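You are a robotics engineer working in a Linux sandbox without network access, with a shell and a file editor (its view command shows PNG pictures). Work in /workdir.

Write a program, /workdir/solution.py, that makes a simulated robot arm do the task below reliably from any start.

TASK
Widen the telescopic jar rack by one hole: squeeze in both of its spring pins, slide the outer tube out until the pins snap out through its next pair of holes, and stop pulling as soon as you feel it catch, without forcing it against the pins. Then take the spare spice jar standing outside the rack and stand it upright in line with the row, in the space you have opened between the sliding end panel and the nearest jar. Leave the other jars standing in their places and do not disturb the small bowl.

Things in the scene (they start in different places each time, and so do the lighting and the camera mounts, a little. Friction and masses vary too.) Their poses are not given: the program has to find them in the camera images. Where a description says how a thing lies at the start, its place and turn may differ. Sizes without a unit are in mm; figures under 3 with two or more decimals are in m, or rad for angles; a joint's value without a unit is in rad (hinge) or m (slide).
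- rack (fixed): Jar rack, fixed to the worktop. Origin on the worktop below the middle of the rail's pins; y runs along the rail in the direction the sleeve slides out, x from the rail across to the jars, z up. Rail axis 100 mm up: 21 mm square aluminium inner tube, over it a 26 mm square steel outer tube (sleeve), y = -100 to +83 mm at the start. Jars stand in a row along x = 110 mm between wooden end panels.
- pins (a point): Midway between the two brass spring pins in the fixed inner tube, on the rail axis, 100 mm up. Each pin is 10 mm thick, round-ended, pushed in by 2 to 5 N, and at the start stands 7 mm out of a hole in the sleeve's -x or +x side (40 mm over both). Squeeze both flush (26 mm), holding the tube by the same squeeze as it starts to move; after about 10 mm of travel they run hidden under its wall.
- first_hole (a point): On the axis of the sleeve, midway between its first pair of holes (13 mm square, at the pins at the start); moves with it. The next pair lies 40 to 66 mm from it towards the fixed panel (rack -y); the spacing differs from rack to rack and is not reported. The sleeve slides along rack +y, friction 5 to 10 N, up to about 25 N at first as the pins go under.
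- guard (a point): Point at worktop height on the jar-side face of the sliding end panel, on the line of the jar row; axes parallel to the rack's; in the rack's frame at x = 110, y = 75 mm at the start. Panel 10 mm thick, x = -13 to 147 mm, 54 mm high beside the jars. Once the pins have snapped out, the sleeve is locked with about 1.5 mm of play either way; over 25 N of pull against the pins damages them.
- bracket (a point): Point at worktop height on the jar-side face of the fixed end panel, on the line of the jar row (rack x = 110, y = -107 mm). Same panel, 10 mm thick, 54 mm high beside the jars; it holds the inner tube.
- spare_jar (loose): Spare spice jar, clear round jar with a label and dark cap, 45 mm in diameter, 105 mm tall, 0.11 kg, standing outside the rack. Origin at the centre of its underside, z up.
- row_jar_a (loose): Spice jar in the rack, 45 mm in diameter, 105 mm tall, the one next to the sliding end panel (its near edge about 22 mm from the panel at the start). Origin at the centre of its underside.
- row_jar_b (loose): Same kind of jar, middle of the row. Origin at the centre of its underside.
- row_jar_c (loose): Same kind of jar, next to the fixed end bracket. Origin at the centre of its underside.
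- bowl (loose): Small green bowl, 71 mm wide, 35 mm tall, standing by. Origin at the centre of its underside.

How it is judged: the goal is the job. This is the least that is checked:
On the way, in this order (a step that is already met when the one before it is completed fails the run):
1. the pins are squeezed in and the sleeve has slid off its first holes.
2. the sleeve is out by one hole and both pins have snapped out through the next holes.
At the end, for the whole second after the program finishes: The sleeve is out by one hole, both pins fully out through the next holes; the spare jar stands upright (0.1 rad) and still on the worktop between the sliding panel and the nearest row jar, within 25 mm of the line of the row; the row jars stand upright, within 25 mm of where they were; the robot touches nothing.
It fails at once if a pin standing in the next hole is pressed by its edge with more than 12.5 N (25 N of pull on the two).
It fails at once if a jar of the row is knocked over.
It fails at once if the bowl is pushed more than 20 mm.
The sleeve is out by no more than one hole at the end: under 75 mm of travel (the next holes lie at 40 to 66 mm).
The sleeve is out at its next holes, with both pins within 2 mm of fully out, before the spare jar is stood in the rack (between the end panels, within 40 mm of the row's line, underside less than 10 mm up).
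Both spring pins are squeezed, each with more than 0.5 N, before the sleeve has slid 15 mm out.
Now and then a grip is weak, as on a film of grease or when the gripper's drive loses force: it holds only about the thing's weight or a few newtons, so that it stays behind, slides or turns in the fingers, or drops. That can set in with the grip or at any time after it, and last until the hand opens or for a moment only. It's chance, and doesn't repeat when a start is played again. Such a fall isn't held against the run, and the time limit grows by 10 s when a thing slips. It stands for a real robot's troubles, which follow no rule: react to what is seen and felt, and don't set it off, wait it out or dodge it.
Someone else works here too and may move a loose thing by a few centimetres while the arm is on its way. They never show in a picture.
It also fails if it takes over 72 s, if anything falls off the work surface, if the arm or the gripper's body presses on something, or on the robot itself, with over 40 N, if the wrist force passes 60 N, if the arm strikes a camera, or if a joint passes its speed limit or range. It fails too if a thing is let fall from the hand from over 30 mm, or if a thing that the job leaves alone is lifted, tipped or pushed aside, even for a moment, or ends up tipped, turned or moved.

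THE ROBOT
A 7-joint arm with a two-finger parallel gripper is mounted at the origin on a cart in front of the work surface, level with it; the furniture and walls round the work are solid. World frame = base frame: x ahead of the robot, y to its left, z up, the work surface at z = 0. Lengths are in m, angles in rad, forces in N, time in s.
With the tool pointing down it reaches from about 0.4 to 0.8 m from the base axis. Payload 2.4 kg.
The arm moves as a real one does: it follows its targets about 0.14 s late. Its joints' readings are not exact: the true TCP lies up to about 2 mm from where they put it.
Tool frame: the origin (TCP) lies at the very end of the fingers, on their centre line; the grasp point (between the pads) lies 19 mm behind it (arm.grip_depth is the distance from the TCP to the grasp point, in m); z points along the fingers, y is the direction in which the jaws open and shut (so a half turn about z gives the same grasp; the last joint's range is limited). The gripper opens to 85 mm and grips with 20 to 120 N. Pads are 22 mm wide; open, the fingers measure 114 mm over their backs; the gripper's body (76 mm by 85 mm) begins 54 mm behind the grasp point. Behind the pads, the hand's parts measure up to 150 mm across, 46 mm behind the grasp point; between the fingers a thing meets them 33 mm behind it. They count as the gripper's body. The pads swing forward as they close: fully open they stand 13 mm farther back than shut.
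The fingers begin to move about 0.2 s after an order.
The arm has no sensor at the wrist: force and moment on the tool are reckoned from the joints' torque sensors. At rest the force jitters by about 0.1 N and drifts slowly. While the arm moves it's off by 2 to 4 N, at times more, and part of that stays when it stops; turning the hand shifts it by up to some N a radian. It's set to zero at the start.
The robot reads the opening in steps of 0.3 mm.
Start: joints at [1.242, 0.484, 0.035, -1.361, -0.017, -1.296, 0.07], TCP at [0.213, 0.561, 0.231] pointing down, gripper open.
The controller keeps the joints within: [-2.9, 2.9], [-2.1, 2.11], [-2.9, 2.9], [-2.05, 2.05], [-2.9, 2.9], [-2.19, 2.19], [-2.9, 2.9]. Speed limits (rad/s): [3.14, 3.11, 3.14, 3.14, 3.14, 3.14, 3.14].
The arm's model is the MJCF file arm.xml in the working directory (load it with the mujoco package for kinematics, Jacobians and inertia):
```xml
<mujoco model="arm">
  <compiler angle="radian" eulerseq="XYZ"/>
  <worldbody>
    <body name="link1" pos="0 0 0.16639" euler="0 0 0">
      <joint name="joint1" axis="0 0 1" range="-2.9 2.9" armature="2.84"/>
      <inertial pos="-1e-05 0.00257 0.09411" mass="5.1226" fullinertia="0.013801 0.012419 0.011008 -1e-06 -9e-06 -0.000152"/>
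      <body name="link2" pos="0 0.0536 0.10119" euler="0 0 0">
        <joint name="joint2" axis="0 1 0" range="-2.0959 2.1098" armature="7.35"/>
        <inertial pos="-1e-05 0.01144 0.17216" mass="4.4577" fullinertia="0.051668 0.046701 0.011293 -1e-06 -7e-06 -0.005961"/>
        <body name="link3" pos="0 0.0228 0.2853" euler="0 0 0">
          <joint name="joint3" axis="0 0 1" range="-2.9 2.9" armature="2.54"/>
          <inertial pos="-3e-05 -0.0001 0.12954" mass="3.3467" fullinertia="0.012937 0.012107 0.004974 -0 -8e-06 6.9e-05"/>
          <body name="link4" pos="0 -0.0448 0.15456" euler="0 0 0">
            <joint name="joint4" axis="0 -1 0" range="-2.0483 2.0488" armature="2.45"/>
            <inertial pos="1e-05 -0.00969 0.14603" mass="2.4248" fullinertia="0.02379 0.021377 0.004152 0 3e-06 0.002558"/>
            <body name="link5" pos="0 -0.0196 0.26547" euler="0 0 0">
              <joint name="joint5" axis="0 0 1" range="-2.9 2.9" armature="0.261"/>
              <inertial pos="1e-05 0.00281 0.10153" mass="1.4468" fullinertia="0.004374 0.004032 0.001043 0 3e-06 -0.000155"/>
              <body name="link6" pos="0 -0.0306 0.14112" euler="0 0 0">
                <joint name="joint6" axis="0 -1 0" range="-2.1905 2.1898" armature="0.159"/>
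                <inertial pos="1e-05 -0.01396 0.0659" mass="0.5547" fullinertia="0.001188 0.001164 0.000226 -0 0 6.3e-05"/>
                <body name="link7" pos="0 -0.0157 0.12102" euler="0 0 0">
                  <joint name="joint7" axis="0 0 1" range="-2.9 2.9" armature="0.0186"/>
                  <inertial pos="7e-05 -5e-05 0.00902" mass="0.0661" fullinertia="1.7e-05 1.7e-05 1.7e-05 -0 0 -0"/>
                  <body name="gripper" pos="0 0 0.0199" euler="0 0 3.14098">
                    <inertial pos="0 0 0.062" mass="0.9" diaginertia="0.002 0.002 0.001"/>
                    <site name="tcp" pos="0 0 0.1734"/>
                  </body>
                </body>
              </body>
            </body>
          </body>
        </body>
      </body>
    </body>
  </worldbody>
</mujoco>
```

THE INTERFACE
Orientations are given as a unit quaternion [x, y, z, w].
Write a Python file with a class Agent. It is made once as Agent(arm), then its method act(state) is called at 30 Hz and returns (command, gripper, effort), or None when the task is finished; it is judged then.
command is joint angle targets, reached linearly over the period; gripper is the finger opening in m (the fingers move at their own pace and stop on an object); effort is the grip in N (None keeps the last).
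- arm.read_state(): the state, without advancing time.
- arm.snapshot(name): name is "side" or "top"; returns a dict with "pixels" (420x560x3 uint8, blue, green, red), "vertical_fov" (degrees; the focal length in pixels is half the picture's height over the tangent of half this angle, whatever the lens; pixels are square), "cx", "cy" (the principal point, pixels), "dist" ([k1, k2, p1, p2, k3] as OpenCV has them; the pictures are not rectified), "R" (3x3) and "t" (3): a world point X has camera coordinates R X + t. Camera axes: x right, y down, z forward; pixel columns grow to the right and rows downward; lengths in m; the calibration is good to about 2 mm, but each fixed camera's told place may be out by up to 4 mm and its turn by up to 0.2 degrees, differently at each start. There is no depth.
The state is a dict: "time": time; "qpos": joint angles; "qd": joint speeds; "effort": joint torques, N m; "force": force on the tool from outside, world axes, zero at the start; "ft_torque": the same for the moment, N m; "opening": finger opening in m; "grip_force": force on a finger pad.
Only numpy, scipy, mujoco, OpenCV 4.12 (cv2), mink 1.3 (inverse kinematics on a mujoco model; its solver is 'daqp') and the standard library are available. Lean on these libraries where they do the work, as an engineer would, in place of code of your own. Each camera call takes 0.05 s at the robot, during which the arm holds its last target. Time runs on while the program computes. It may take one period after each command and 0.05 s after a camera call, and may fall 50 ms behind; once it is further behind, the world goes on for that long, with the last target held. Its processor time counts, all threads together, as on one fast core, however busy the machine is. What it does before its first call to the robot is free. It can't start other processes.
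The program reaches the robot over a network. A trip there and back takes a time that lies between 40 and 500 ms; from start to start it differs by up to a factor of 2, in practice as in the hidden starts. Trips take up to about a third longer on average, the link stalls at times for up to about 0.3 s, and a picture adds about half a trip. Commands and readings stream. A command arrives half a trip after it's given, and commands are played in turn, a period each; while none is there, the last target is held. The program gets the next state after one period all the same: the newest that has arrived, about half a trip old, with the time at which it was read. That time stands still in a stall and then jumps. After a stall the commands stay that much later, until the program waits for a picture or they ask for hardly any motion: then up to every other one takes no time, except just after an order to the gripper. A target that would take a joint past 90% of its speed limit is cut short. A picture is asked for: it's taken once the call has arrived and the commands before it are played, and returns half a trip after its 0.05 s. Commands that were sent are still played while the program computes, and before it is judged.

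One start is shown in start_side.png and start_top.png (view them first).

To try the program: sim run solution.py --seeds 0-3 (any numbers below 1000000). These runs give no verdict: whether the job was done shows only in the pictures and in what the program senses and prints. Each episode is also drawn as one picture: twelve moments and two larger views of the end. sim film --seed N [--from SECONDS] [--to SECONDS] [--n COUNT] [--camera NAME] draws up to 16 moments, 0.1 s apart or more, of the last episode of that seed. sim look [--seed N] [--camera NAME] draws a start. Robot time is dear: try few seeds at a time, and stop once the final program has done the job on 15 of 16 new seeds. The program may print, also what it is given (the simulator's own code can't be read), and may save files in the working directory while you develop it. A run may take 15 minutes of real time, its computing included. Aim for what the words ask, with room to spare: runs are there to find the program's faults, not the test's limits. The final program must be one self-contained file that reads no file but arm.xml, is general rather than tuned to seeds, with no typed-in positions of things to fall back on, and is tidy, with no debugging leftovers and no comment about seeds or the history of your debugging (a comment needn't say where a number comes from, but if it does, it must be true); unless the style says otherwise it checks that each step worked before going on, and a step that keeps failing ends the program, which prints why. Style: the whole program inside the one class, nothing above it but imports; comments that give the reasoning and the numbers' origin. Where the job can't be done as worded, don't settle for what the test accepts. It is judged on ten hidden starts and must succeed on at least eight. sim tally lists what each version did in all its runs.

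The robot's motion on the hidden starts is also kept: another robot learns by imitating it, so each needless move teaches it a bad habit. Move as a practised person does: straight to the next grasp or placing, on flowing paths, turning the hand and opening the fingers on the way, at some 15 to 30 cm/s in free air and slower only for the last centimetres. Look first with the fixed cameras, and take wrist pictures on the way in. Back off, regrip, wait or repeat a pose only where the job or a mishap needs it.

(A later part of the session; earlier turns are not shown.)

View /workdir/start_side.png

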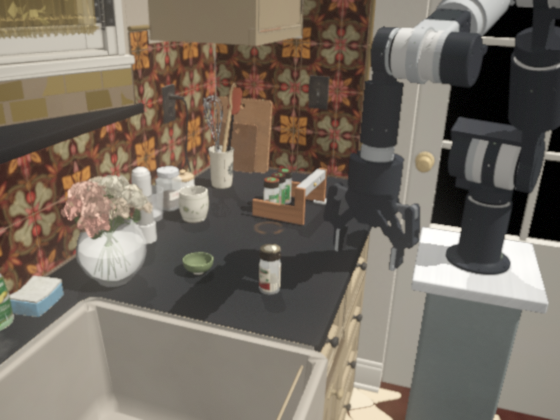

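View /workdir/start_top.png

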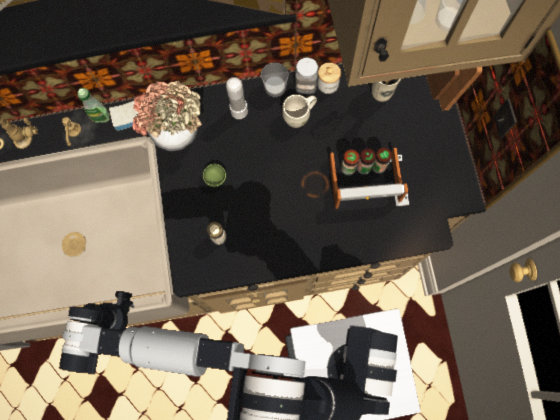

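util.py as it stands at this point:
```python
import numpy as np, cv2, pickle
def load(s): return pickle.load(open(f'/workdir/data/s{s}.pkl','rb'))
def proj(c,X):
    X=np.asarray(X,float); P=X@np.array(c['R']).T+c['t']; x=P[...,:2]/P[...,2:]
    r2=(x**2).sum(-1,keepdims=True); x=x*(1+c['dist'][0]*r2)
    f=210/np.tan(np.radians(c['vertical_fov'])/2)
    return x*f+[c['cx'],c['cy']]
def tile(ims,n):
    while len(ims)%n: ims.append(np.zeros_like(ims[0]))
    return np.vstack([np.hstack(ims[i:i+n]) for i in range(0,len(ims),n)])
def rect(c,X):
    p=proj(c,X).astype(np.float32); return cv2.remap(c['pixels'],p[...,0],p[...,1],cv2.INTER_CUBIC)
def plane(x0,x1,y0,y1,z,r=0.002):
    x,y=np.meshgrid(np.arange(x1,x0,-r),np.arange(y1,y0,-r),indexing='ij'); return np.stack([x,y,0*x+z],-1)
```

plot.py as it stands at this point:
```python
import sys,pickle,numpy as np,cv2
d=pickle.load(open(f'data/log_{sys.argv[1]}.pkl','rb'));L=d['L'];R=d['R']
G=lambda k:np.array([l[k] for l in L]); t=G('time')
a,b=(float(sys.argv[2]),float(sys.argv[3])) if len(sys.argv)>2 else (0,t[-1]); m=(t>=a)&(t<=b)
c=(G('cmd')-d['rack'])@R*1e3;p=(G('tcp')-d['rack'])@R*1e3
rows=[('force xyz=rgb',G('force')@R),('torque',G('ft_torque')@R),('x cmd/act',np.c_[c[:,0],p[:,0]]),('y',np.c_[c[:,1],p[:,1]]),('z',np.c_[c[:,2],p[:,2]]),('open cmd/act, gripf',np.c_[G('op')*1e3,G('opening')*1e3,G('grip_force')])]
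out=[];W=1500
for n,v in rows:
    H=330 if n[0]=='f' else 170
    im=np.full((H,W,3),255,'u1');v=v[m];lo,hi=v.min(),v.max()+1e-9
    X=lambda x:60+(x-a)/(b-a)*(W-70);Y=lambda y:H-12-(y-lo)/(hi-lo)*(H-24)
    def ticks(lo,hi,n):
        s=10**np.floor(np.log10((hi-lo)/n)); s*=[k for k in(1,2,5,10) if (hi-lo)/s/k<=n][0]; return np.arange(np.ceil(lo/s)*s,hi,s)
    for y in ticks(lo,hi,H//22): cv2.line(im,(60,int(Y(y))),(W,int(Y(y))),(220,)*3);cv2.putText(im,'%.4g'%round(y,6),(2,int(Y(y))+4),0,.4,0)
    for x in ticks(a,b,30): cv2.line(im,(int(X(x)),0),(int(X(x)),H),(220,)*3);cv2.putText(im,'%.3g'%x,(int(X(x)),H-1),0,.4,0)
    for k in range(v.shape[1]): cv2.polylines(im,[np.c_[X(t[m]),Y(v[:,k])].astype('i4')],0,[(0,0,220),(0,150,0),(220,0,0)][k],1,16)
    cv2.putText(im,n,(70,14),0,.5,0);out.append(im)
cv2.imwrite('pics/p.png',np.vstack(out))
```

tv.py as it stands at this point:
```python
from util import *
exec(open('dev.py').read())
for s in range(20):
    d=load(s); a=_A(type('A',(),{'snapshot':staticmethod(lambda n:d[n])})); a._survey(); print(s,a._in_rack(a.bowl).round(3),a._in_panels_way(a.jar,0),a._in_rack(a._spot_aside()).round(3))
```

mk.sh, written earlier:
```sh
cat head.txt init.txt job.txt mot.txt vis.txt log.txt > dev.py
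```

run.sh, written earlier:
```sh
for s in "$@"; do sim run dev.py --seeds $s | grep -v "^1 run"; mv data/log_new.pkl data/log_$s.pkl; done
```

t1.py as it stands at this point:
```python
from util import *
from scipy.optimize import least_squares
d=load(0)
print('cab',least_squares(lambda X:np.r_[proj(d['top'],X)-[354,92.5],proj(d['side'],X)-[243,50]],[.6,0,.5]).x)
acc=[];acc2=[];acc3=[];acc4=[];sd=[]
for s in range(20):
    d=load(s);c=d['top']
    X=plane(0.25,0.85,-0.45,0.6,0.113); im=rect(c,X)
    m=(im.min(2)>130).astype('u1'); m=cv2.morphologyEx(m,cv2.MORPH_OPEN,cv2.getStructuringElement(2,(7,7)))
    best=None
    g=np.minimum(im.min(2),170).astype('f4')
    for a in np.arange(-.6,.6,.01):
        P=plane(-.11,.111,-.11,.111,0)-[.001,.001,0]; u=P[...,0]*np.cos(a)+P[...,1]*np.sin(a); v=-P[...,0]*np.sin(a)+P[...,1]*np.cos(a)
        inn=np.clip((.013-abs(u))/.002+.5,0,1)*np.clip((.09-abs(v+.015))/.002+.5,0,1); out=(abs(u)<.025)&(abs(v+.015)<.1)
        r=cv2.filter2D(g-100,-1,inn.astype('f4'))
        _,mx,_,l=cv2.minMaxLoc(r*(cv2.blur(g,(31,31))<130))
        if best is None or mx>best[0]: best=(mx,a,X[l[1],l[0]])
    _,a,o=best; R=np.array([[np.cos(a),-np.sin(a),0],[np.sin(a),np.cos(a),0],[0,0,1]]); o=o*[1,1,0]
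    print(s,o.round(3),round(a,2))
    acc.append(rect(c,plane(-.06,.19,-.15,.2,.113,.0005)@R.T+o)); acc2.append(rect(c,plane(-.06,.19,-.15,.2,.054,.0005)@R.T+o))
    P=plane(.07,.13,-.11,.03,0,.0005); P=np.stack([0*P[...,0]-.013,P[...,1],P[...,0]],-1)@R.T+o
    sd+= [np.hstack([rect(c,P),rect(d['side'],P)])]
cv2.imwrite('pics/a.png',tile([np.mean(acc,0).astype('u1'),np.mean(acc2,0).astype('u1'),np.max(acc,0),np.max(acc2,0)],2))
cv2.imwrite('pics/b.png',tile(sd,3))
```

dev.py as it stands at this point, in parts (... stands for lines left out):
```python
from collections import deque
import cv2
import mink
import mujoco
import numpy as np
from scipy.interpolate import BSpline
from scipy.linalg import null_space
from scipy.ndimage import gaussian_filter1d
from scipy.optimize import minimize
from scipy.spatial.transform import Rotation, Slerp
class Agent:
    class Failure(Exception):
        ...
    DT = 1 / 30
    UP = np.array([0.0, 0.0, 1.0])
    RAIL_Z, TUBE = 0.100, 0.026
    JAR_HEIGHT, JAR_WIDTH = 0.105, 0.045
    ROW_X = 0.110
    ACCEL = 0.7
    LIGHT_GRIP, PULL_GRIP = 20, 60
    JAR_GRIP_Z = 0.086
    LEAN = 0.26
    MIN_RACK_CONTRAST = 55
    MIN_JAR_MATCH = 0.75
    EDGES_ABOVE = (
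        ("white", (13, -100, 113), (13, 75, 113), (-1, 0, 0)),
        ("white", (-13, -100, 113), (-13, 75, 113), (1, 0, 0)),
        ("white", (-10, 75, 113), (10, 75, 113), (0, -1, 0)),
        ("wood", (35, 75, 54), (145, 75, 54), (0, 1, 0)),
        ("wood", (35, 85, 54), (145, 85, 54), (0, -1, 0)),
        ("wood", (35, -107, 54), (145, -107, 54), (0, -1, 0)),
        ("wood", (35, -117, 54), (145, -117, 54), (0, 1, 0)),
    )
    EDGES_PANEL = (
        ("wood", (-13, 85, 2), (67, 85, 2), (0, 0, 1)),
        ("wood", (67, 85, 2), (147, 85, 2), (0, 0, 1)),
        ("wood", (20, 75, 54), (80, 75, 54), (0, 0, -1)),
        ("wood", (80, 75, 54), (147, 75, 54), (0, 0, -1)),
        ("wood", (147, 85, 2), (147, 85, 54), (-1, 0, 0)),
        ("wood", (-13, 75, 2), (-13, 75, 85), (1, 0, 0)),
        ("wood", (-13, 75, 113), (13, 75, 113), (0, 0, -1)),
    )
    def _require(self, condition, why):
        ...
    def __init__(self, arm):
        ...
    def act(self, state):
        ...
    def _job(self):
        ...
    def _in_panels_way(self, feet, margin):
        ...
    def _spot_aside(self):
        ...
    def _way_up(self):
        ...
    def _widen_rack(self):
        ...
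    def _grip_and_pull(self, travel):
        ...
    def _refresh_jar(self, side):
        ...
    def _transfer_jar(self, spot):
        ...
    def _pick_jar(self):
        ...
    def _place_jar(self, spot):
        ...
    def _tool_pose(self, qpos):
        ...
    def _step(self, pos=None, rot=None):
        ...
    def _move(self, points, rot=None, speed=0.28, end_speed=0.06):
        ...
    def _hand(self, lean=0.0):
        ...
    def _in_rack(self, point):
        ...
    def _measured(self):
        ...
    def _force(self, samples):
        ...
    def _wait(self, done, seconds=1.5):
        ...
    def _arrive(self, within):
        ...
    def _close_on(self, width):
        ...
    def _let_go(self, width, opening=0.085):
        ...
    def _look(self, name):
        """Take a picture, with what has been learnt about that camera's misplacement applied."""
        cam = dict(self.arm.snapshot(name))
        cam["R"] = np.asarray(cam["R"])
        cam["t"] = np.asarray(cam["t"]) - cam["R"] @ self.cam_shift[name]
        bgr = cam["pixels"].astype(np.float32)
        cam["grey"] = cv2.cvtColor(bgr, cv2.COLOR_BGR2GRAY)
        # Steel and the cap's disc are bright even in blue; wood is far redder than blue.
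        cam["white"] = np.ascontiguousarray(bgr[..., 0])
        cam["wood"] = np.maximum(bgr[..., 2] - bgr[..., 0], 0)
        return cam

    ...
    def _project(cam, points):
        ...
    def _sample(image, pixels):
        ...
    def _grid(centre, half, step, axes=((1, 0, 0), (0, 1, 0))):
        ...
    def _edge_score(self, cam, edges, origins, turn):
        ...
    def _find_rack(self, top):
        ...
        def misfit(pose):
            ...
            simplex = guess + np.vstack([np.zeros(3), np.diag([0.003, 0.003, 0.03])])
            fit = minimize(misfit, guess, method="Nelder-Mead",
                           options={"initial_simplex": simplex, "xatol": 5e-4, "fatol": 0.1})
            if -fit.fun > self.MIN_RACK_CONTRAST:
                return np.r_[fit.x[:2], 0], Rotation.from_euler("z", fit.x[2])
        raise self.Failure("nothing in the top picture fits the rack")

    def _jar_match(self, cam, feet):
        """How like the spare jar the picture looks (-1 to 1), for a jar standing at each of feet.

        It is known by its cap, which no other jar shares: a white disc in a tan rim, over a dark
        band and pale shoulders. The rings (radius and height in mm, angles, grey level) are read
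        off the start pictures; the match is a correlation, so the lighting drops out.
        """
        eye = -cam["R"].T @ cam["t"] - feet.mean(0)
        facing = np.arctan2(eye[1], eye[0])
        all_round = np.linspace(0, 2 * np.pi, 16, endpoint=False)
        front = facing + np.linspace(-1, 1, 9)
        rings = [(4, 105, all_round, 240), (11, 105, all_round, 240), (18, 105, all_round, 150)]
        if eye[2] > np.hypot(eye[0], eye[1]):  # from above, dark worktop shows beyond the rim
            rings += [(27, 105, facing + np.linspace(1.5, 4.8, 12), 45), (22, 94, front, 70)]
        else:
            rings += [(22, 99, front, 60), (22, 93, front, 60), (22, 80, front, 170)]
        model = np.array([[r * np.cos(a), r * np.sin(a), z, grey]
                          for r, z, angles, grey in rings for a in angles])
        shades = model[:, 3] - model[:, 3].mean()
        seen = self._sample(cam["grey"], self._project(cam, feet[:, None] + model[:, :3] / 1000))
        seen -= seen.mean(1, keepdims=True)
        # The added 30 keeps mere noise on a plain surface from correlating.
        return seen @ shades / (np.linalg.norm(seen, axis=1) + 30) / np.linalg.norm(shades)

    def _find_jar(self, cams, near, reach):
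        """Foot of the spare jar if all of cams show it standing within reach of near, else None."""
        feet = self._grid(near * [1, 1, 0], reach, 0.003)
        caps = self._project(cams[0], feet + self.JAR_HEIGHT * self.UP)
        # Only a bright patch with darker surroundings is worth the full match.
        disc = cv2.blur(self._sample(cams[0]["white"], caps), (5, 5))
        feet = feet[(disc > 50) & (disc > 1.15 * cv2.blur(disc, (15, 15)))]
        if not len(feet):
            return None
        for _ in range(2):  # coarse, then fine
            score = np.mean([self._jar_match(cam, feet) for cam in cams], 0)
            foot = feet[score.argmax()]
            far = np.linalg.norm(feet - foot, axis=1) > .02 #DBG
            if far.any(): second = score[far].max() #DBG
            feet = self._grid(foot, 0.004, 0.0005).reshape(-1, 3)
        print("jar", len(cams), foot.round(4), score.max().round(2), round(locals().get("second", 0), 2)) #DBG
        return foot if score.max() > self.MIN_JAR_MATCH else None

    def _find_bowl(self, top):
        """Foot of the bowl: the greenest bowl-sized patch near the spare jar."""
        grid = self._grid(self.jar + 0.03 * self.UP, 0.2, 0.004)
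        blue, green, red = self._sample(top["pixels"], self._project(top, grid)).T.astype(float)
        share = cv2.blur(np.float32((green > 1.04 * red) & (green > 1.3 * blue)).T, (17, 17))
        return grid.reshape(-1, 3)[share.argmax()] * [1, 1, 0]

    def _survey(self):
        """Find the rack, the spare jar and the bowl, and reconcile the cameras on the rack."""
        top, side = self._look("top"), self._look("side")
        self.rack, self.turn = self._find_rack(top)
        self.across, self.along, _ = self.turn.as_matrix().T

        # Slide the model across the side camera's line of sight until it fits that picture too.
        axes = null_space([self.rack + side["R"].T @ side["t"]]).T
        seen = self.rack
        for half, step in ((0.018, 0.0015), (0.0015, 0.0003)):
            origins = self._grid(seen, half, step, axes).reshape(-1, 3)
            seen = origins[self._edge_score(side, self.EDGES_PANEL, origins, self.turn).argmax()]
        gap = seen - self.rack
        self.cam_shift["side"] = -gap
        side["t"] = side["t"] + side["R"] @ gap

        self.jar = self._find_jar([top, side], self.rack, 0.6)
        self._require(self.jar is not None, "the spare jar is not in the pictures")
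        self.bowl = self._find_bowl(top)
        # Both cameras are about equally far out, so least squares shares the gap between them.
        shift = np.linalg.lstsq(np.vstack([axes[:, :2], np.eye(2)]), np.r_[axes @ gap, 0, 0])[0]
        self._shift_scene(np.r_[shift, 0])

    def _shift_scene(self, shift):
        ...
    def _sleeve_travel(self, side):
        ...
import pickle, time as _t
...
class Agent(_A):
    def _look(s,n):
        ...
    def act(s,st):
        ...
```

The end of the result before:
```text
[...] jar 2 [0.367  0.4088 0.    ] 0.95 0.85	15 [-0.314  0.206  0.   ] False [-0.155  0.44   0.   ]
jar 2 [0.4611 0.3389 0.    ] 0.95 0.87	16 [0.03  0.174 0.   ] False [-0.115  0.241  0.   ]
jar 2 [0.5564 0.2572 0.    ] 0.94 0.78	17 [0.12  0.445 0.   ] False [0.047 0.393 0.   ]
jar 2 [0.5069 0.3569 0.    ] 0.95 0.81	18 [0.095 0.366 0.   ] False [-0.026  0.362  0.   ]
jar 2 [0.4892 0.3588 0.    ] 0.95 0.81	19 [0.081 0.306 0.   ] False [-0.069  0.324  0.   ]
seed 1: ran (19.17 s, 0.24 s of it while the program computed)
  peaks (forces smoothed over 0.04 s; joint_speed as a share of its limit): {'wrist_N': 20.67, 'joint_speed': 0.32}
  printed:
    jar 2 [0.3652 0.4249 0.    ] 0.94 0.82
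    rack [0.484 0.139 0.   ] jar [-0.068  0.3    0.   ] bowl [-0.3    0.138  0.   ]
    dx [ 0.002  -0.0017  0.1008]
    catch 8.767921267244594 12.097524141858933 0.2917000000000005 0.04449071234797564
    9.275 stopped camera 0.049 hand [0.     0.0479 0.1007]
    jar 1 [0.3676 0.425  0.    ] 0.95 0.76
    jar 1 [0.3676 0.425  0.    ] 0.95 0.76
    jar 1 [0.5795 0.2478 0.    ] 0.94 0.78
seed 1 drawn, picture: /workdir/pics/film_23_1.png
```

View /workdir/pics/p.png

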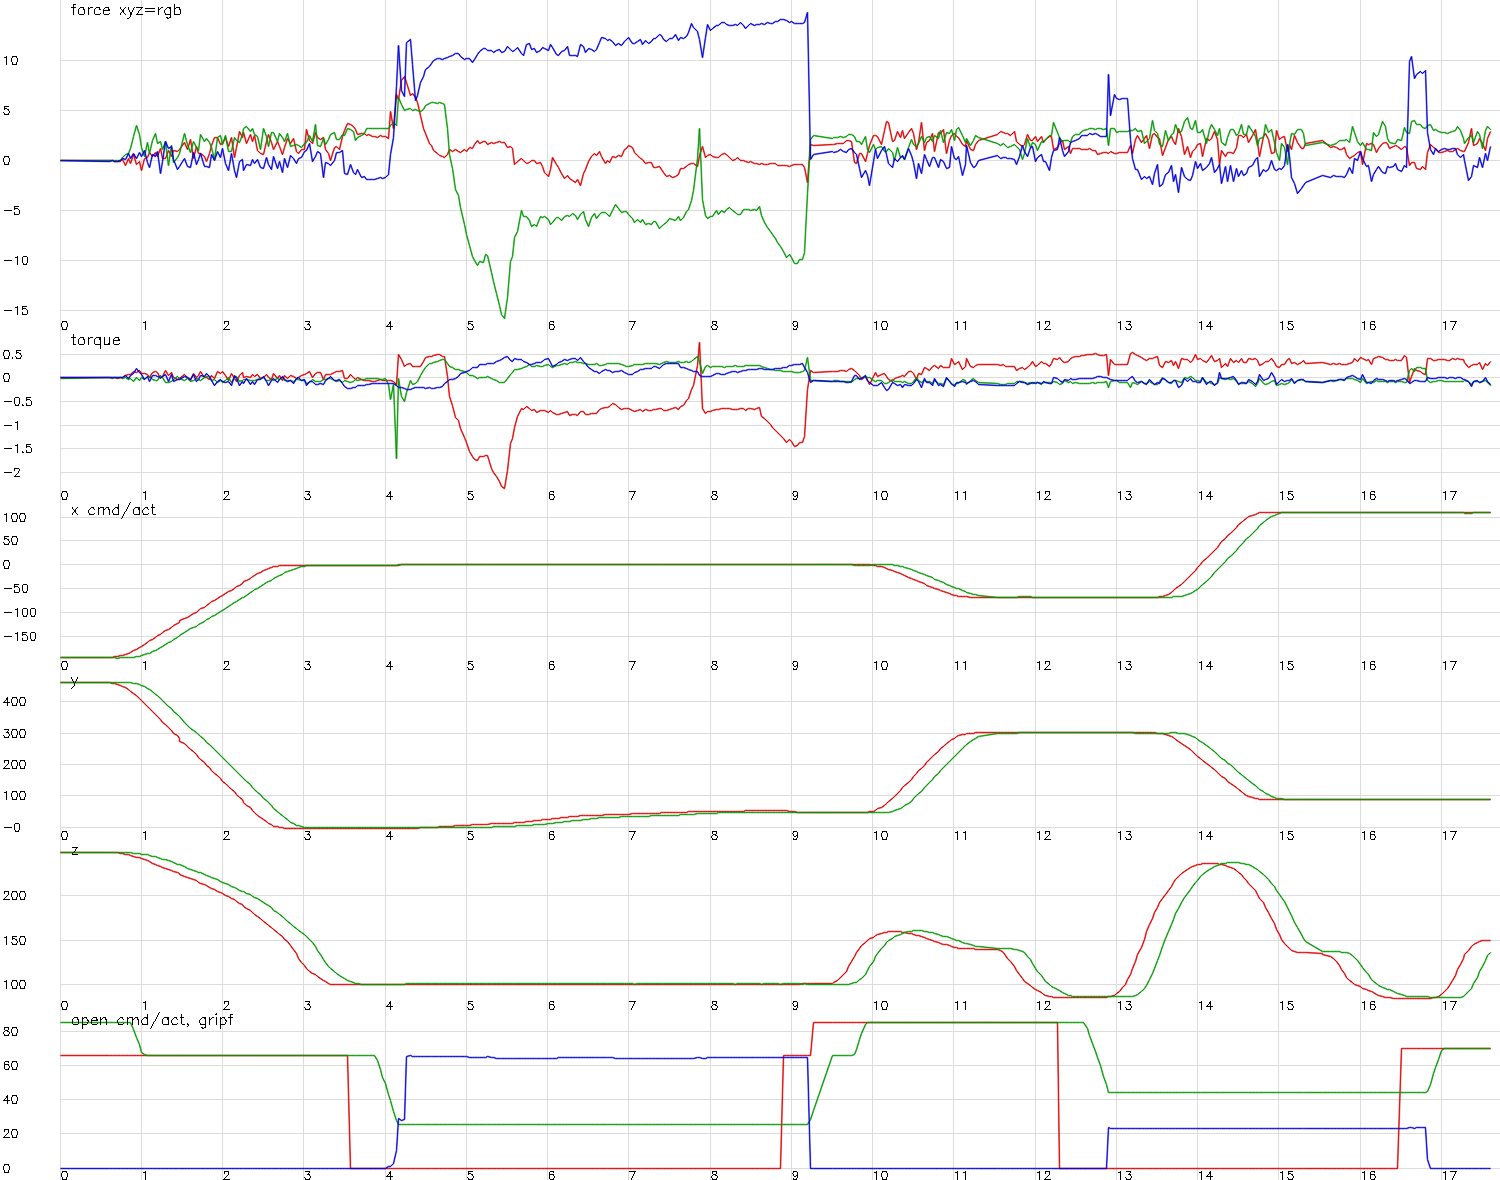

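```bash
cd /workdir; cat > pp.py <<'E'
from util import *
import sys
ims=[]
for s in sys.argv[1:]:
    d=pickle.load(open(f'data/log_{s}.pkl','rb'))
    for t,n,c in d['P'][2:]:
        p=proj(c,d['rack']+d['R']@[.04,.17,.09]); im=cv2.getRectSubPix(c['pixels'],(180,150),tuple(np.round(p)+.5)); im=cv2.resize(im,None,fx=3,fy=3,interpolation=2); cv2.putText(im,f'{s} {t:.1f}',(5,20),0,.6,(0,255,255),2); ims.append(im)
cv2.imwrite('pics/a.png',tile(ims,3 if len(ims)!=4 else 2))
E
python pp.py 1
```

View /workdir/pics/a.png

```bash
cd /workdir; sh run.sh 4 11 17 8 15 9
```

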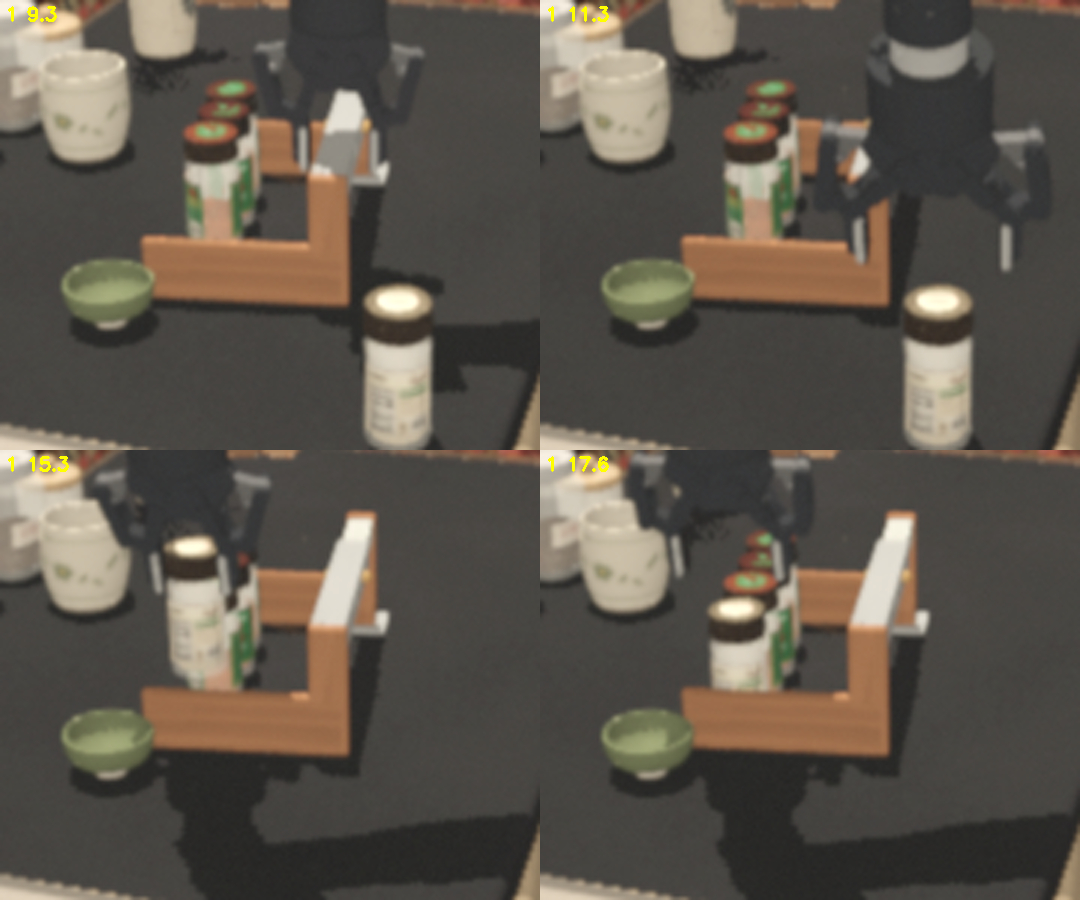

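```text
seed 4: ran (24.57 s, 0.26 s of it while the program computed)
  peaks (forces smoothed over 0.04 s; joint_speed as a share of its limit): {'wrist_N': 29.16, 'joint_speed': 0.26}
  printed:
    jar 2 [0.4703 0.2386 0.    ] 0.95 0.83
    rack [0.428 0.097 0.   ] jar [0.02  0.149 0.   ] bowl [0.201 0.25  0.   ]
    jar 1 [0.4743 0.2356 0.    ] 0.91 0.75
    jar 1 [0.4883 0.2746 0.    ] 0.88 0.8
    dx [ 0.0025 -0.0016  0.1007]
    catch 5.716268618272789 9.194833331863277 0.23329999999999984 0.051878033341388435
    15.6667 stopped camera 0.057 hand [0.     0.0556 0.1007]
    jar 1 [0.488  0.2807 0.    ] 0.94 0.78
    jar 1 [0.4905 0.2742 0.    ] 0.86 0.78
    jar 1 [0.5553 0.1648 0.    ] 0.88 0.7
seed 4 drawn, picture: /workdir/pics/film_24_4.png
seed 11: ran (18.0 s, 0.28 s of it while the program computed)
  peaks (forces smoothed over 0.04 s; joint_speed as a share of its limit): {'wrist_N': 22.18, 'joint_speed': 0.22}
  printed:
    jar 2 [0.5431 0.2651 0.    ] 0.93 0.67
    rack [0.511 0.053 0.   ] jar [-0.002  0.216  0.   ] bowl [0.183 0.252 0.   ]
    dx [-0.0011 -0.002   0.1004]
    catch 7.1469387036175664 10.530789884111496 0.16670000000000051 0.041047367538162516
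    8.9417 stopped camera 0.0445 hand [-0.      0.0435  0.1004]
    jar 1 [0.5486 0.2664 0.    ] 0.89 0.66
    jar 1 [0.5486 0.2664 0.    ] 0.89 0.66
    jar 1 [0.6348 0.1185 0.    ] 0.88 0.79
seed 11 drawn, picture: /workdir/pics/film_25_11.png
seed 17: ran (22.37 s, 0.22 s of it while the program computed)
  peaks (forces smoothed over 0.04 s; joint_speed as a share of its limit): {'wrist_N': 31.98, 'joint_speed': 0.28}
  printed:
    jar 2 [0.5564 0.2572 0.    ] 0.94 0.78
    rack [ 0.487 -0.134  0.   ] jar [0.047 0.393 0.   ] bowl [0.12  0.445 0.   ]
    dx [ 0.0033 -0.0021  0.1009]
    catch 6.802452380582134 9.891000290159571 0.3084000000000007 0.041318144042553434
    10.3333 stopped camera 0.0475 hand [-0.      0.045   0.1008]
    jar 1 [0.5586 0.2575 0.    ] 0.94 0.76
    jar 1 [0.5606 0.2515 0.    ] 0.86 0.76
    jar 1 [ 0.608  -0.0592  0.    ] 0.86 0.77
seed 17 drawn, picture: /workdir/pics/film_26_17.png
seed 8: ran (26.42 s, 0.31 s of it while the program computed)
  peaks (forces smoothed over 0.04 s; joint_speed as a share of its limit): {'wrist_N': 20.01, 'joint_speed': 0.3}; upsets: ['spare_jar was moved 16 mm at 7.1 s']
  printed:
    jar 2 [0.4982 0.3279 0.    ] 0.94 0.83
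    rack [0.5   0.124 0.   ] jar [0.019 0.2   0.   ] bowl [0.16  0.165 0.   ]
    dx [ 0.0013 -0.002   0.1006]
    catch 7.786234810127169 11.147558827523117 0.09169999999999945 0.05886693058066428
    11.9167 stopped camera 0.0635 hand [-0.      0.0622  0.1006]
    jar 1 [0.5082 0.3405 0.    ] 0.94 0.73
    jar 1 [0.5082 0.3395 0.    ] 0.85 0.67
    The jar did not get there; looking for it. 16.2917
    jar 1 [0.51   0.3357 0.    ] 0.85 0.78
    jar 1 [0.51   0.3357 0.    ] 0.85 0.72
    jar 1 [0.6017 0.2326 0.    ] 0.84 0.77
seed 8 drawn, picture: /workdir/pics/film_27_8.png
seed 15: ran (21.41 s, 0.23 s of it while the program computed)
  peaks (forces smoothed over 0.04 s; joint_speed as a share of its limit): {'wrist_N': 24.39, 'joint_speed': 0.39}
  printed:
    jar 2 [0.367  0.4088 0.    ] 0.95 0.85
    rack [ 0.434 -0.053  0.   ] jar [-0.155  0.44   0.   ] bowl [-0.314  0.206  0.   ]
    dx [ 0.0031 -0.0018  0.1008]
    catch 7.634013431496491 10.740888693211435 0.23340000000000138 0.05063218699237465
    10.45 stopped camera 0.0565 hand [-0.      0.0546  0.1007]
    jar 1 [0.3686 0.4089 0.    ] 0.95 0.58
    jar 1 [0.3686 0.4089 0.    ] 0.95 0.59
    jar 1 [0.5629 0.0169 0.    ] 0.94 0.73
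seed 15 drawn, picture: /workdir/pics/film_28_15.png
seed 9: ran (27.77 s, 0.23 s of it while the program computed)
  peaks (forces smoothed over 0.04 s; joint_speed as a share of its limit): {'wrist_N': 32.56, 'joint_speed': 0.25}; upsets: ['spare_jar was moved 22 mm at 2.6 s']
  printed:
    jar 2 [0.6056 0.2493 0.    ] 0.95 0.85
    rack [0.558 0.087 0.   ] jar [0.062 0.159 0.   ] bowl [0.14  0.247 0.   ]
    jar 1 [0.585  0.2405 0.    ] 0.95 0.76
    jar 1 [0.609  0.2845 0.    ] 0.93 0.76
    dx [-0.0045 -0.0022  0.1003]
    catch 8.597750546879805 11.705609254228252 0.32500000000000284 0.05534022683512172
    18.5083 stopped camera 0.0595 hand [0.     0.058  0.1004]
    jar 1 [0.6034 0.2869 0.    ] 0.95 0.78
    jar 1 [0.6034 0.2829 0.    ] 0.93 0.78
    jar 1 [0.6547 0.1895 0.    ] 0.93 0.75
seed 9 drawn, picture: /workdir/pics/film_29_9.png
```

```bash
cd /workdir; python pp.py 8 17; python plot.py 8 11 25
```

View /workdir/pics/a.png

View /workdir/pics/p.png

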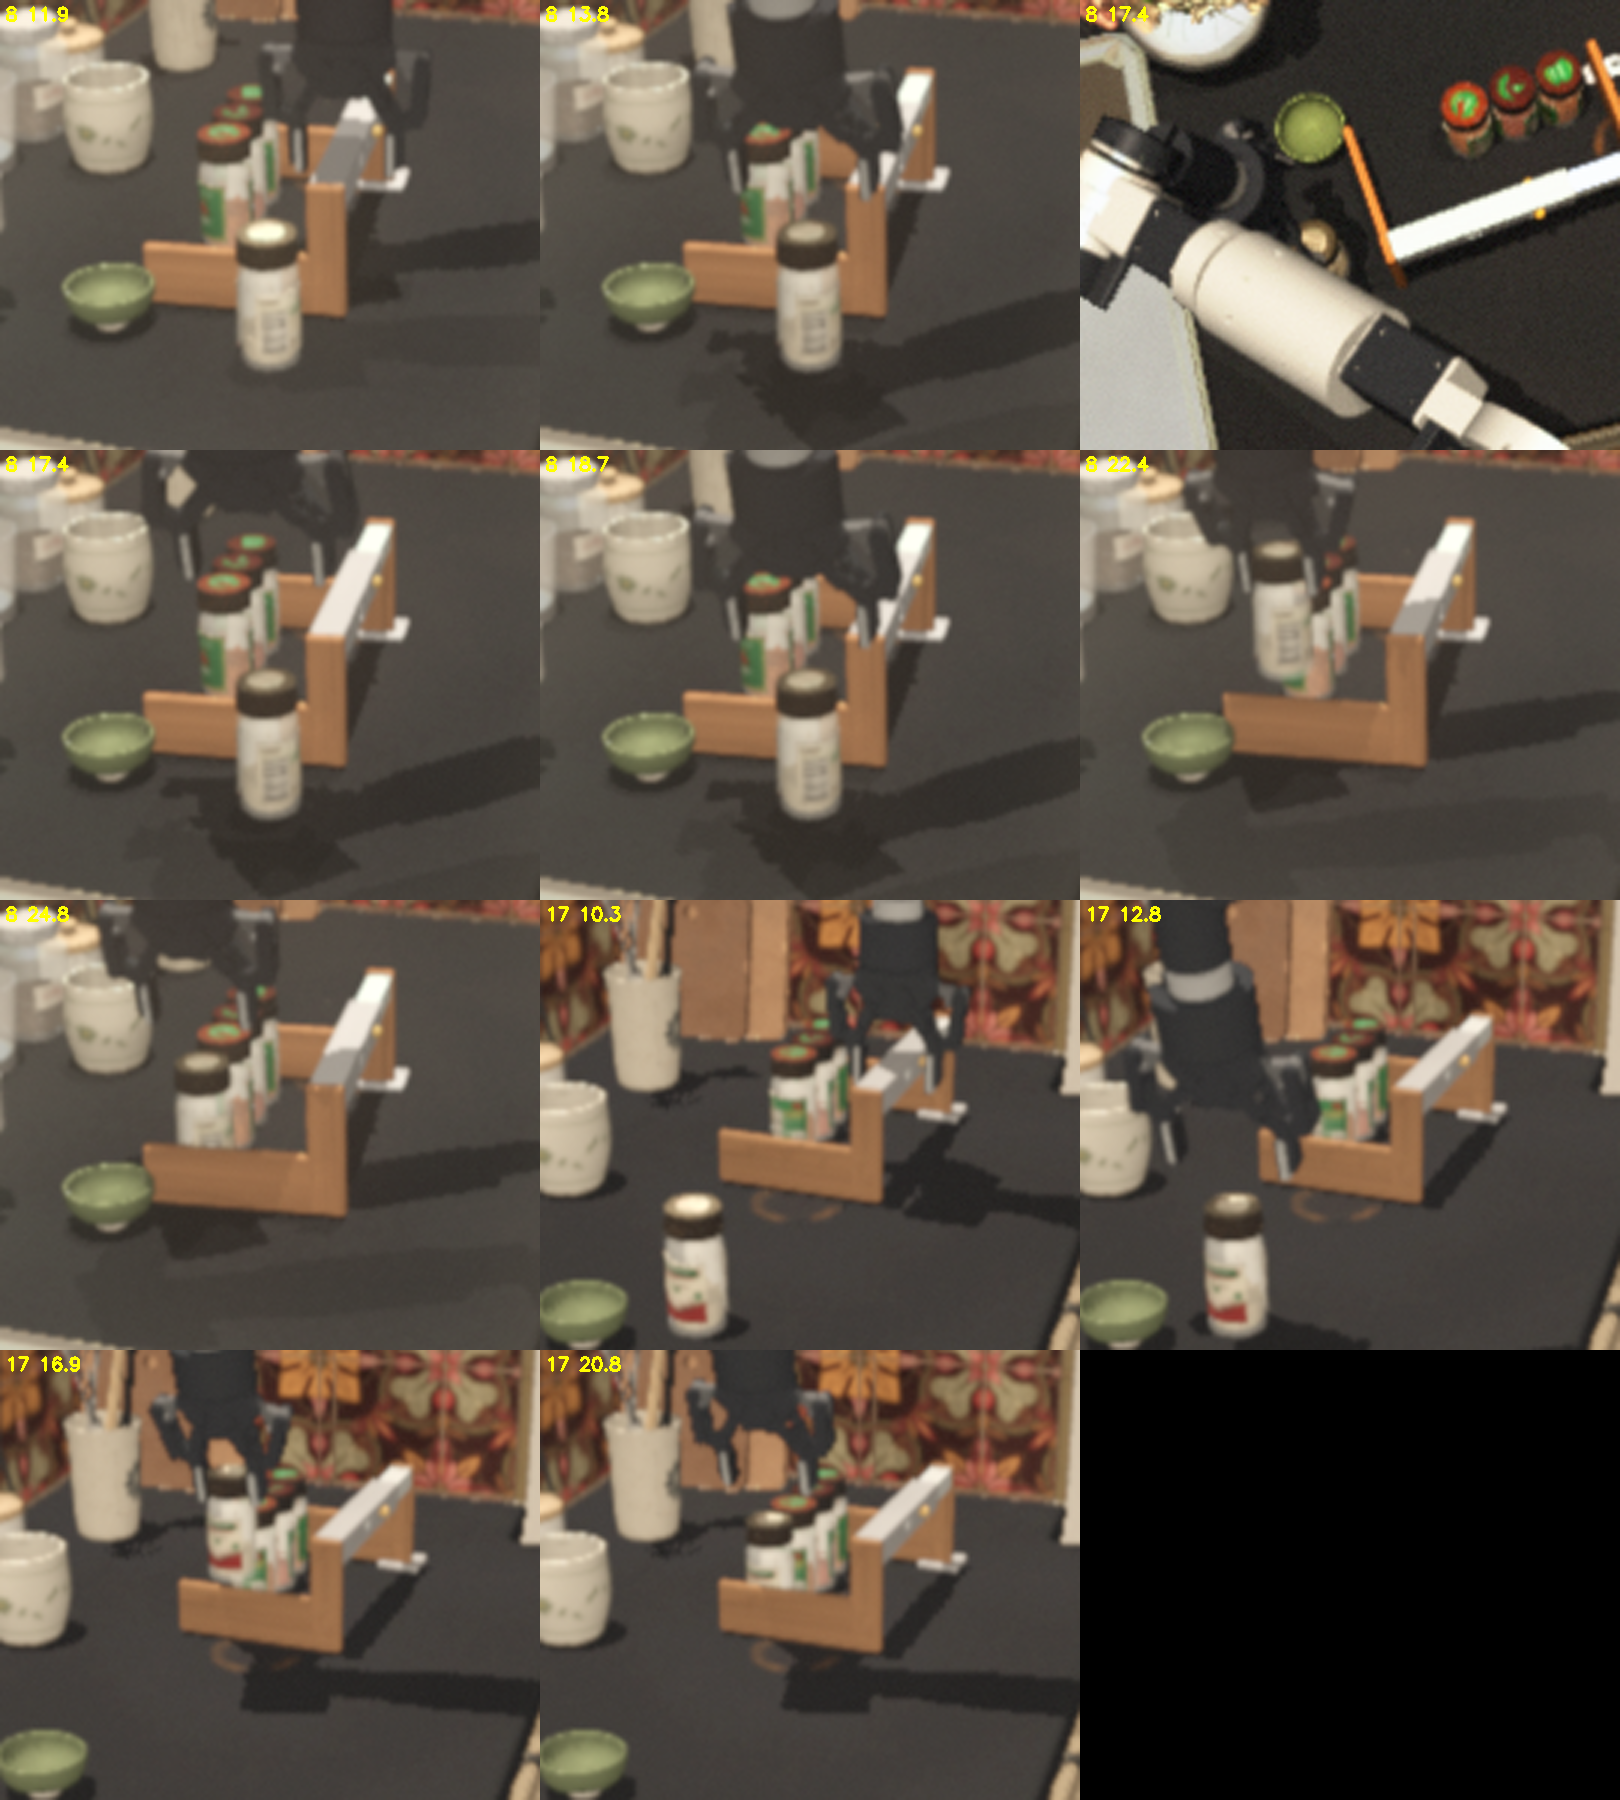

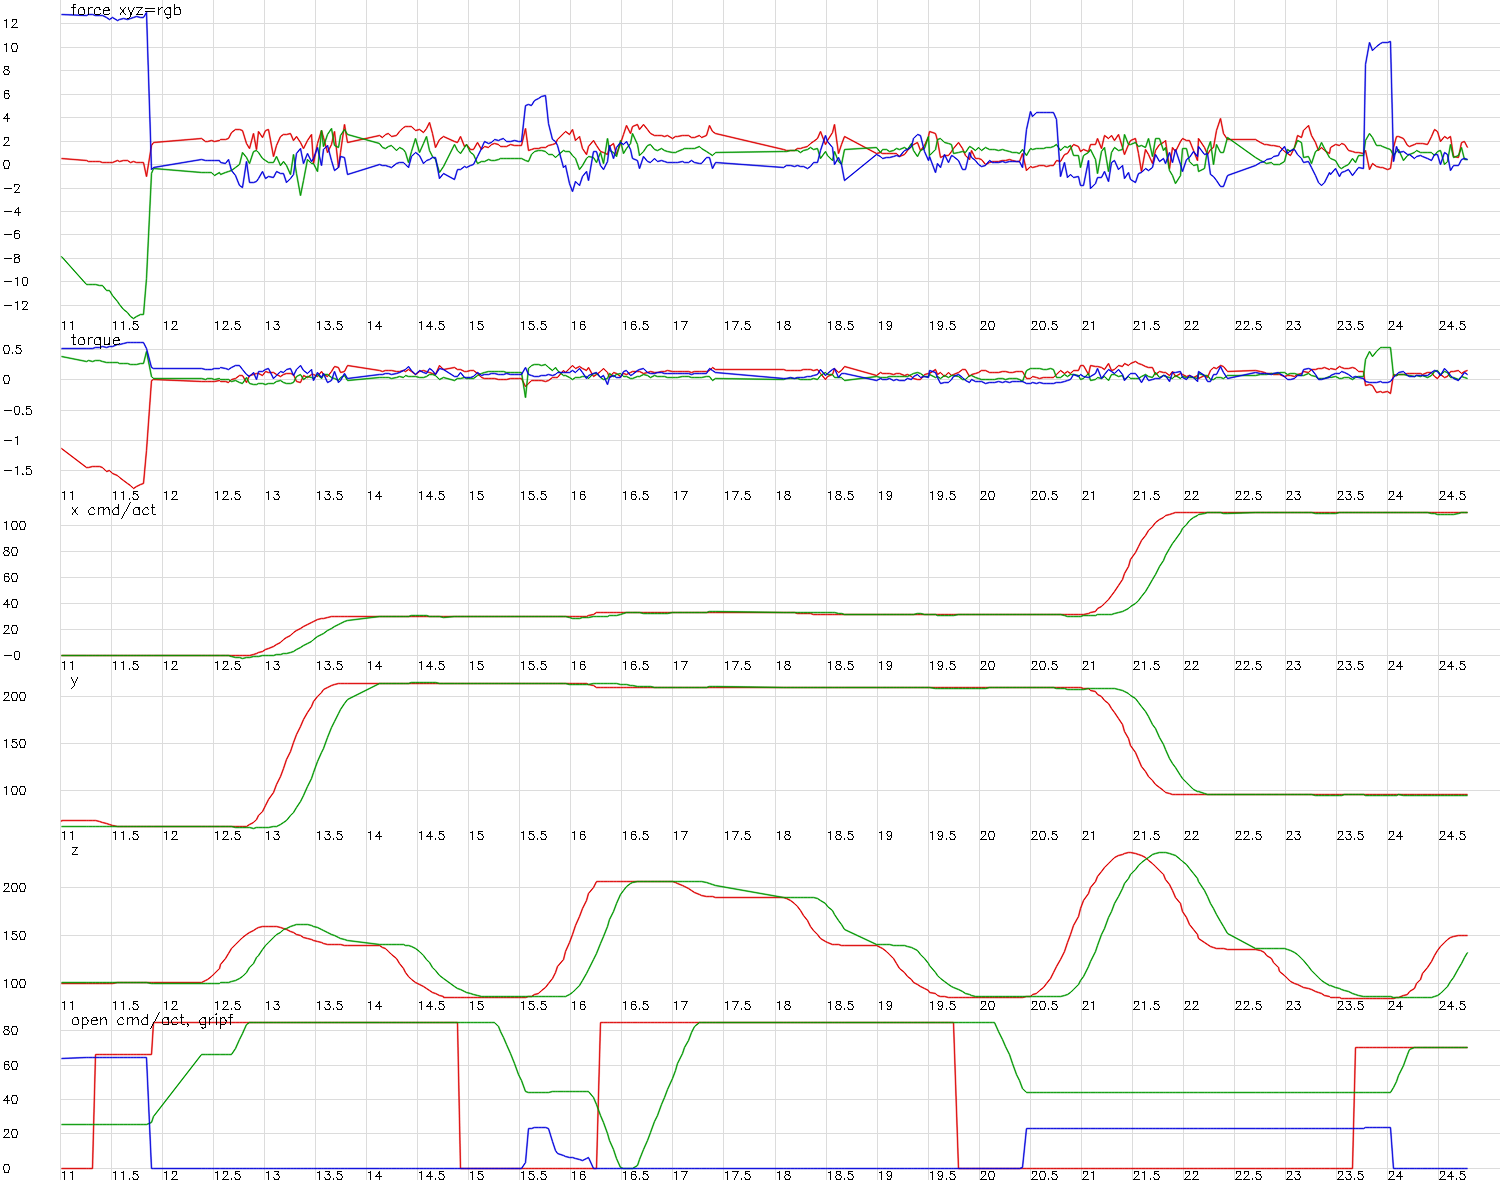

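```bash
cd /workdir; cat > t2.py <<'E'
from util import *
exec(open('dev.py').read().replace('print("jar"','("jar"'))
np.set_printoptions(linewidth=200,suppress=True)
d=pickle.load(open('data/log_8.pkl','rb'))
tops=[c for t,n,c in d['P'] if n=='top']; tops[0]['t']=tops[1]['t']
X=plane(.1,.24,.1,.24,.033,.0004)@d['R'].T+d['rack']
ims=[rect(c,X) for c in tops]
for im in ims:
    b,g,r=im.astype(float).transpose(2,0,1); m=(g>1.04*r)&(g>1.3*b); print(((X[m].mean(0)-d['rack'])@d['R']).round(4))
cv2.imwrite('pics/a.png',np.hstack(ims))
pr=[];rad={'top':[],'side':[]}
for s in range(20):
    d=load(s); a=_A(type('A',(),{'snapshot':staticmethod(lambda n:d[n])})); a._survey(); c=a._look('side'); t=a._look('top')
    j=a._find_jar([t],a.jar,.03)
    e=-c['R'].T@c['t']-j; an=np.arctan2(e[1],e[0])+np.linspace(-.7,.7,7)
    P=np.array([[[.022*np.cos(k),.022*np.sin(k),z/1e3] for k in an] for z in range(70,110,2)])+j
    pr.append(rect(c,P).mean(1))
    P=np.array([[[r/1e3*np.cos(k),r/1e3*np.sin(k),.105] for k in np.arange(16)*np.pi/8] for r in range(0,30,2)])+j
    rad['top'].append(rect(t,P).mean(1));rad['side'].append(rect(c,P).mean(1))
print(np.arange(70,110,2));print(np.mean(pr,0).T.astype(int))
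for k in rad: print(np.mean(rad[k],0).T.astype(int))
E
python t2.py
```

View /workdir/pics/a.png

```text
[0.1565 0.165  0.033 ]
[0.1619 0.1786 0.033 ]
[ 70  72  74  76  78  80  82  84  86  88  90  92  94  96  98 100 102 104 106 108]
[[177 179 181 182 180 170 143  98  58  43  43  43  43  43  43  51  73 104 137 168]
 [189 191 194 194 192 183 155 109  67  52  51  52  52  51  52  63  91 129 165 197]
 [195 197 199 200 198 189 161 116  75  60  60  61  60  60  61  73 103 144 180 209]]
[[220 221 223 226 230 230 207 155 108  90  76  56  42  45  52]
 [245 245 246 248 249 250 239 199 155 134 114  79  53  52  60]
 [250 250 250 251 251 251 244 216 181 162 137  94  60  57  66]]
[[232 232 231 229 225 216 200 178 155 133 115 100  87  77  71]
 [250 250 250 249 246 240 226 206 183 161 141 122 105  92  84]
 [252 252 252 252 250 246 234 217 197 177 157 137 119 105  96]]
```

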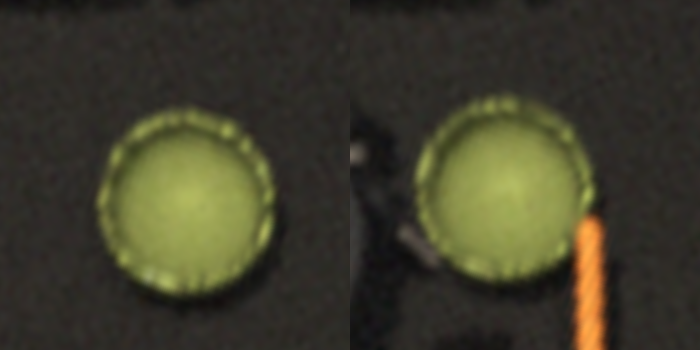

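```bash
cd /workdir; python - <<'E'
v=open('vis.txt').read()
a=v.index('    def _jar_match'); b=v.index('    def _find_jar')
v=v[:a]+'''    def _jar_match(self, cam, feet):
        """How like the spare jar the picture looks (-1 to 1), for an upright jar at each of feet.

        It is known by its cap, which no other jar shares: a white disc in a tan rim, over a dark
        band and pale shoulders. The rings (radius and height in mm, angles, colour) are read off
        the start pictures.
        """
        disc, rim, band, glass = (225, 245, 250), (105, 145, 170), (45, 54, 63), (170, 182, 188)
        eye = -cam["R"].T @ cam["t"] - feet.mean(0)
        facing = np.arctan2(eye[1], eye[0])
        all_round = np.linspace(0, 2 * np.pi, 12, endpoint=False)
        front = facing + np.linspace(-0.9, 0.9, 9)
        rings = [(10, 105, all_round, disc), (18, 105, all_round, rim)]
        if eye[2] > np.hypot(eye[0], eye[1]):  # from above, dark worktop shows beyond the rim
            rings += [(4, 105, all_round, disc),
                      (27, 105, facing + np.linspace(1.5, 4.8, 12), (43, 45, 46))]
        else:  # the band's lower edge, 83 mm up, stays sharp when the hand shades the top
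            rings += [(22, 98, front, band), (22, 87, front, band), (22, 80, front, glass)]
        model = np.array([[r * np.cos(a), r * np.sin(a), z, *colour]
                          for r, z, angles, colour in rings for a in angles])
        return self._correlate(cam, feet[:, None] + model[:, :3] / 1000, model[:, 3:])

    def _correlate(self, cam, points, colours):
        """Correlation of the colours seen at each row of points with those expected."""
        def pattern(bgr):
            # Logarithms less their mean are free of the light's strength and tint.
            x = np.log(np.float32(bgr) + 20)
            x -= x.mean(-2, keepdims=True)
            x += 2 * (x - x.mean(-1, keepdims=True))  # hue counts threefold
            return x / (np.linalg.norm(x, axis=(-2, -1), keepdims=True) + 0.05)

        seen = self._sample(cam["pixels"], self._project(cam, points))
        return (pattern(seen) * pattern(colours)).sum((-2, -1))

'''+v[b:]
a=v.index('    def _find_bowl'); b=v.index('    def _survey')
v=v[:a]+'''    def _find_bowl(self, top):
        """Foot of the bowl: below the middle of the green disc as wide as its rim."""
        step = 0.003
        grid = self._grid(self.rack + 0.033 * self.UP, 0.55, step)
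        blue, green, red = cv2.split(self._sample(top["pixels"], self._project(top, grid)))
        mask = np.float32((green > red) & (green > 1.35 * blue) & (green > 35))
        ticks = np.arange(-16, 17) * step
        disc = np.hypot(*np.meshgrid(ticks, ticks)) < self.BOWL_WIDTH / 2
        score = cv2.filter2D(mask, -1, np.where(disc, 1.0, -1.0)) / disc.sum()
        print("bowl", score.max()) #DBG
        self._require(score.max() > 0.3, "the bowl is not in the top picture")
        near = np.linalg.norm(grid - grid.reshape(-1, 3)[score.argmax()], axis=-1) < 0.04
        return grid[near & (mask > 0)].mean(0) * [1, 1, 0]

'''+v[b:]
v=v.replace('''        cam["grey"] = cv2.cvtColor(bgr, cv2.COLOR_BGR2GRAY)\n''','')
open('vis.txt','w').write(v)
E
sh mk.sh
cat > tv.py <<'E'
from util import *
import time
exec(open('dev.py').read())
for s in range(20):
    d=load(s); a=_A(type('A',(),{'snapshot':staticmethod(lambda n:d[n])})); t=time.process_time(); a._survey(); t=time.process_time()-t; x,y,_=a._in_rack(a.bowl); dx=x-np.clip(x,-.013,.147)
    j=a._find_jar([a._look('side')],a.jar,.3)
    print(s,round(t,2),((j-a.jar)*1e3).round(1)[:2],a._in_rack(a.bowl).round(3)[:2], round(y-.085-np.sqrt(.0355**2-dx**2),3) if abs(dx)<.0355 else '-')
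E
python tv.py | paste - - - -
cat > t3.py <<'E'
from util import *
import sys
exec(open('dev.py').read())
for s in sys.argv[1:]:
    d=pickle.load(open(f'data/log_{s}.pkl','rb')); a=_A(None); print('seed',s)
    for t,n,c in d['P'][2:]:
        if n=='top': continue
        c['white']=c['pixels'][...,0].astype('f4'); l=[l for l in d['L'] if l['time']<=t][-1]
        if l['op']==0 and l['opening']>.04:
            f=a._grid(l['cmd']-.096*a.UP,.03,.001,[d['R'][:,0],a.UP]).reshape(-1,3); sc=a._jar_match(c,f); print('  held',((f[sc.argmax()]-l['cmd'])@d['R']).round(4),sc.max())
        else: a._find_jar([c],d['rack']+[0,.25,0],.3)
E
python t3.py 1 4 8 9 11 15 17
```

```text
jar 2 [0.5051 0.3589 0.    ] 0.97 0.68			
seed 1
jar 1 [0.3681 0.424  0.    ] 0.96 0.8
jar 1 [0.3681 0.424  0.    ] 0.96 0.8
  held [ 0.003 -0.    -0.083] 0.9409864
jar 1 [0.5801 0.246  0.    ] 0.95 0.7
seed 4
jar 1 [0.474  0.2367 0.    ] 0.94 0.73
  held [ 0.002  0.    -0.083] 0.7669683
jar 1 [0.4875 0.2767 0.    ] 0.92 0.68
jar 1 [0.4885 0.2792 0.    ] 0.95 0.79
jar 1 [0.49   0.2767 0.    ] 0.9 0.68
  held [ 0.005  0.    -0.082] 0.7606179
jar 1 [0.5555 0.1647 0.    ] 0.93 0.65
seed 8
jar 1 [0.5082 0.3395 0.    ] 0.96 0.79
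jar 1 [0.5092 0.338  0.    ] 0.92 0.66
jar 1 [0.5107 0.3355 0.    ] 0.92 0.79
jar 1 [0.5107 0.3355 0.    ] 0.92 0.67
  held [ 0.002 -0.    -0.083] 0.8723
jar 1 [0.6022 0.2315 0.    ] 0.9 0.65
seed 9
jar 1 [0.5849 0.2399 0.    ] 0.96 0.83
  held [ 0.008  0.    -0.082] 0.9165809
jar 1 [0.6094 0.2844 0.    ] 0.96 0.71
jar 1 [0.6039 0.2864 0.    ] 0.96 0.82
jar 1 [0.6034 0.2829 0.    ] 0.95 0.82
  held [ 0.003 -0.    -0.085] 0.91139936
jar 1 [0.6544 0.1894 0.    ] 0.96 0.66
seed 11
jar 1 [0.5491 0.2654 0.    ] 0.93 0.64
jar 1 [0.5486 0.2654 0.    ] 0.93 0.64
  held [ 0.008 -0.    -0.083] 0.61592627
jar 1 [0.6356 0.1169 0.    ] 0.92 0.72
seed 15
jar 1 [0.3696 0.4084 0.    ] 0.96 0.83
jar 1 [0.3691 0.4084 0.    ] 0.96 0.71
  held [ 0.006  0.    -0.082] 0.85017526
jar 1 [0.5636 0.0149 0.    ] 0.94 0.71
seed 17
jar 1 [0.5591 0.2565 0.    ] 0.95 0.76
jar 1 [0.5596 0.253  0.    ] 0.91 0.76
  held [ 0.003  0.    -0.086] 0.84354895
jar 1 [ 0.6081 -0.059   0.    ] 0.91 0.73
Traceback (most recent call last):
  File "/workdir/tv.py", line 5, in <module>
    d=load(s); a=_A(type('A',(),{'snapshot':staticmethod(lambda n:d[n])})); t=time.process_time(); a._survey(); t=time.process_time()-t; x,y,_=a._in_rack(a.bowl); dx=x-np.clip(x,-.013,.147)
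                                                                                                   ~~~~~~~~~^^
  File "<string>", line 491, in _survey
  File "<string>", line 466, in _find_bowl
AttributeError: 'Agent' object has no attribute 'BOWL_WIDTH'
```

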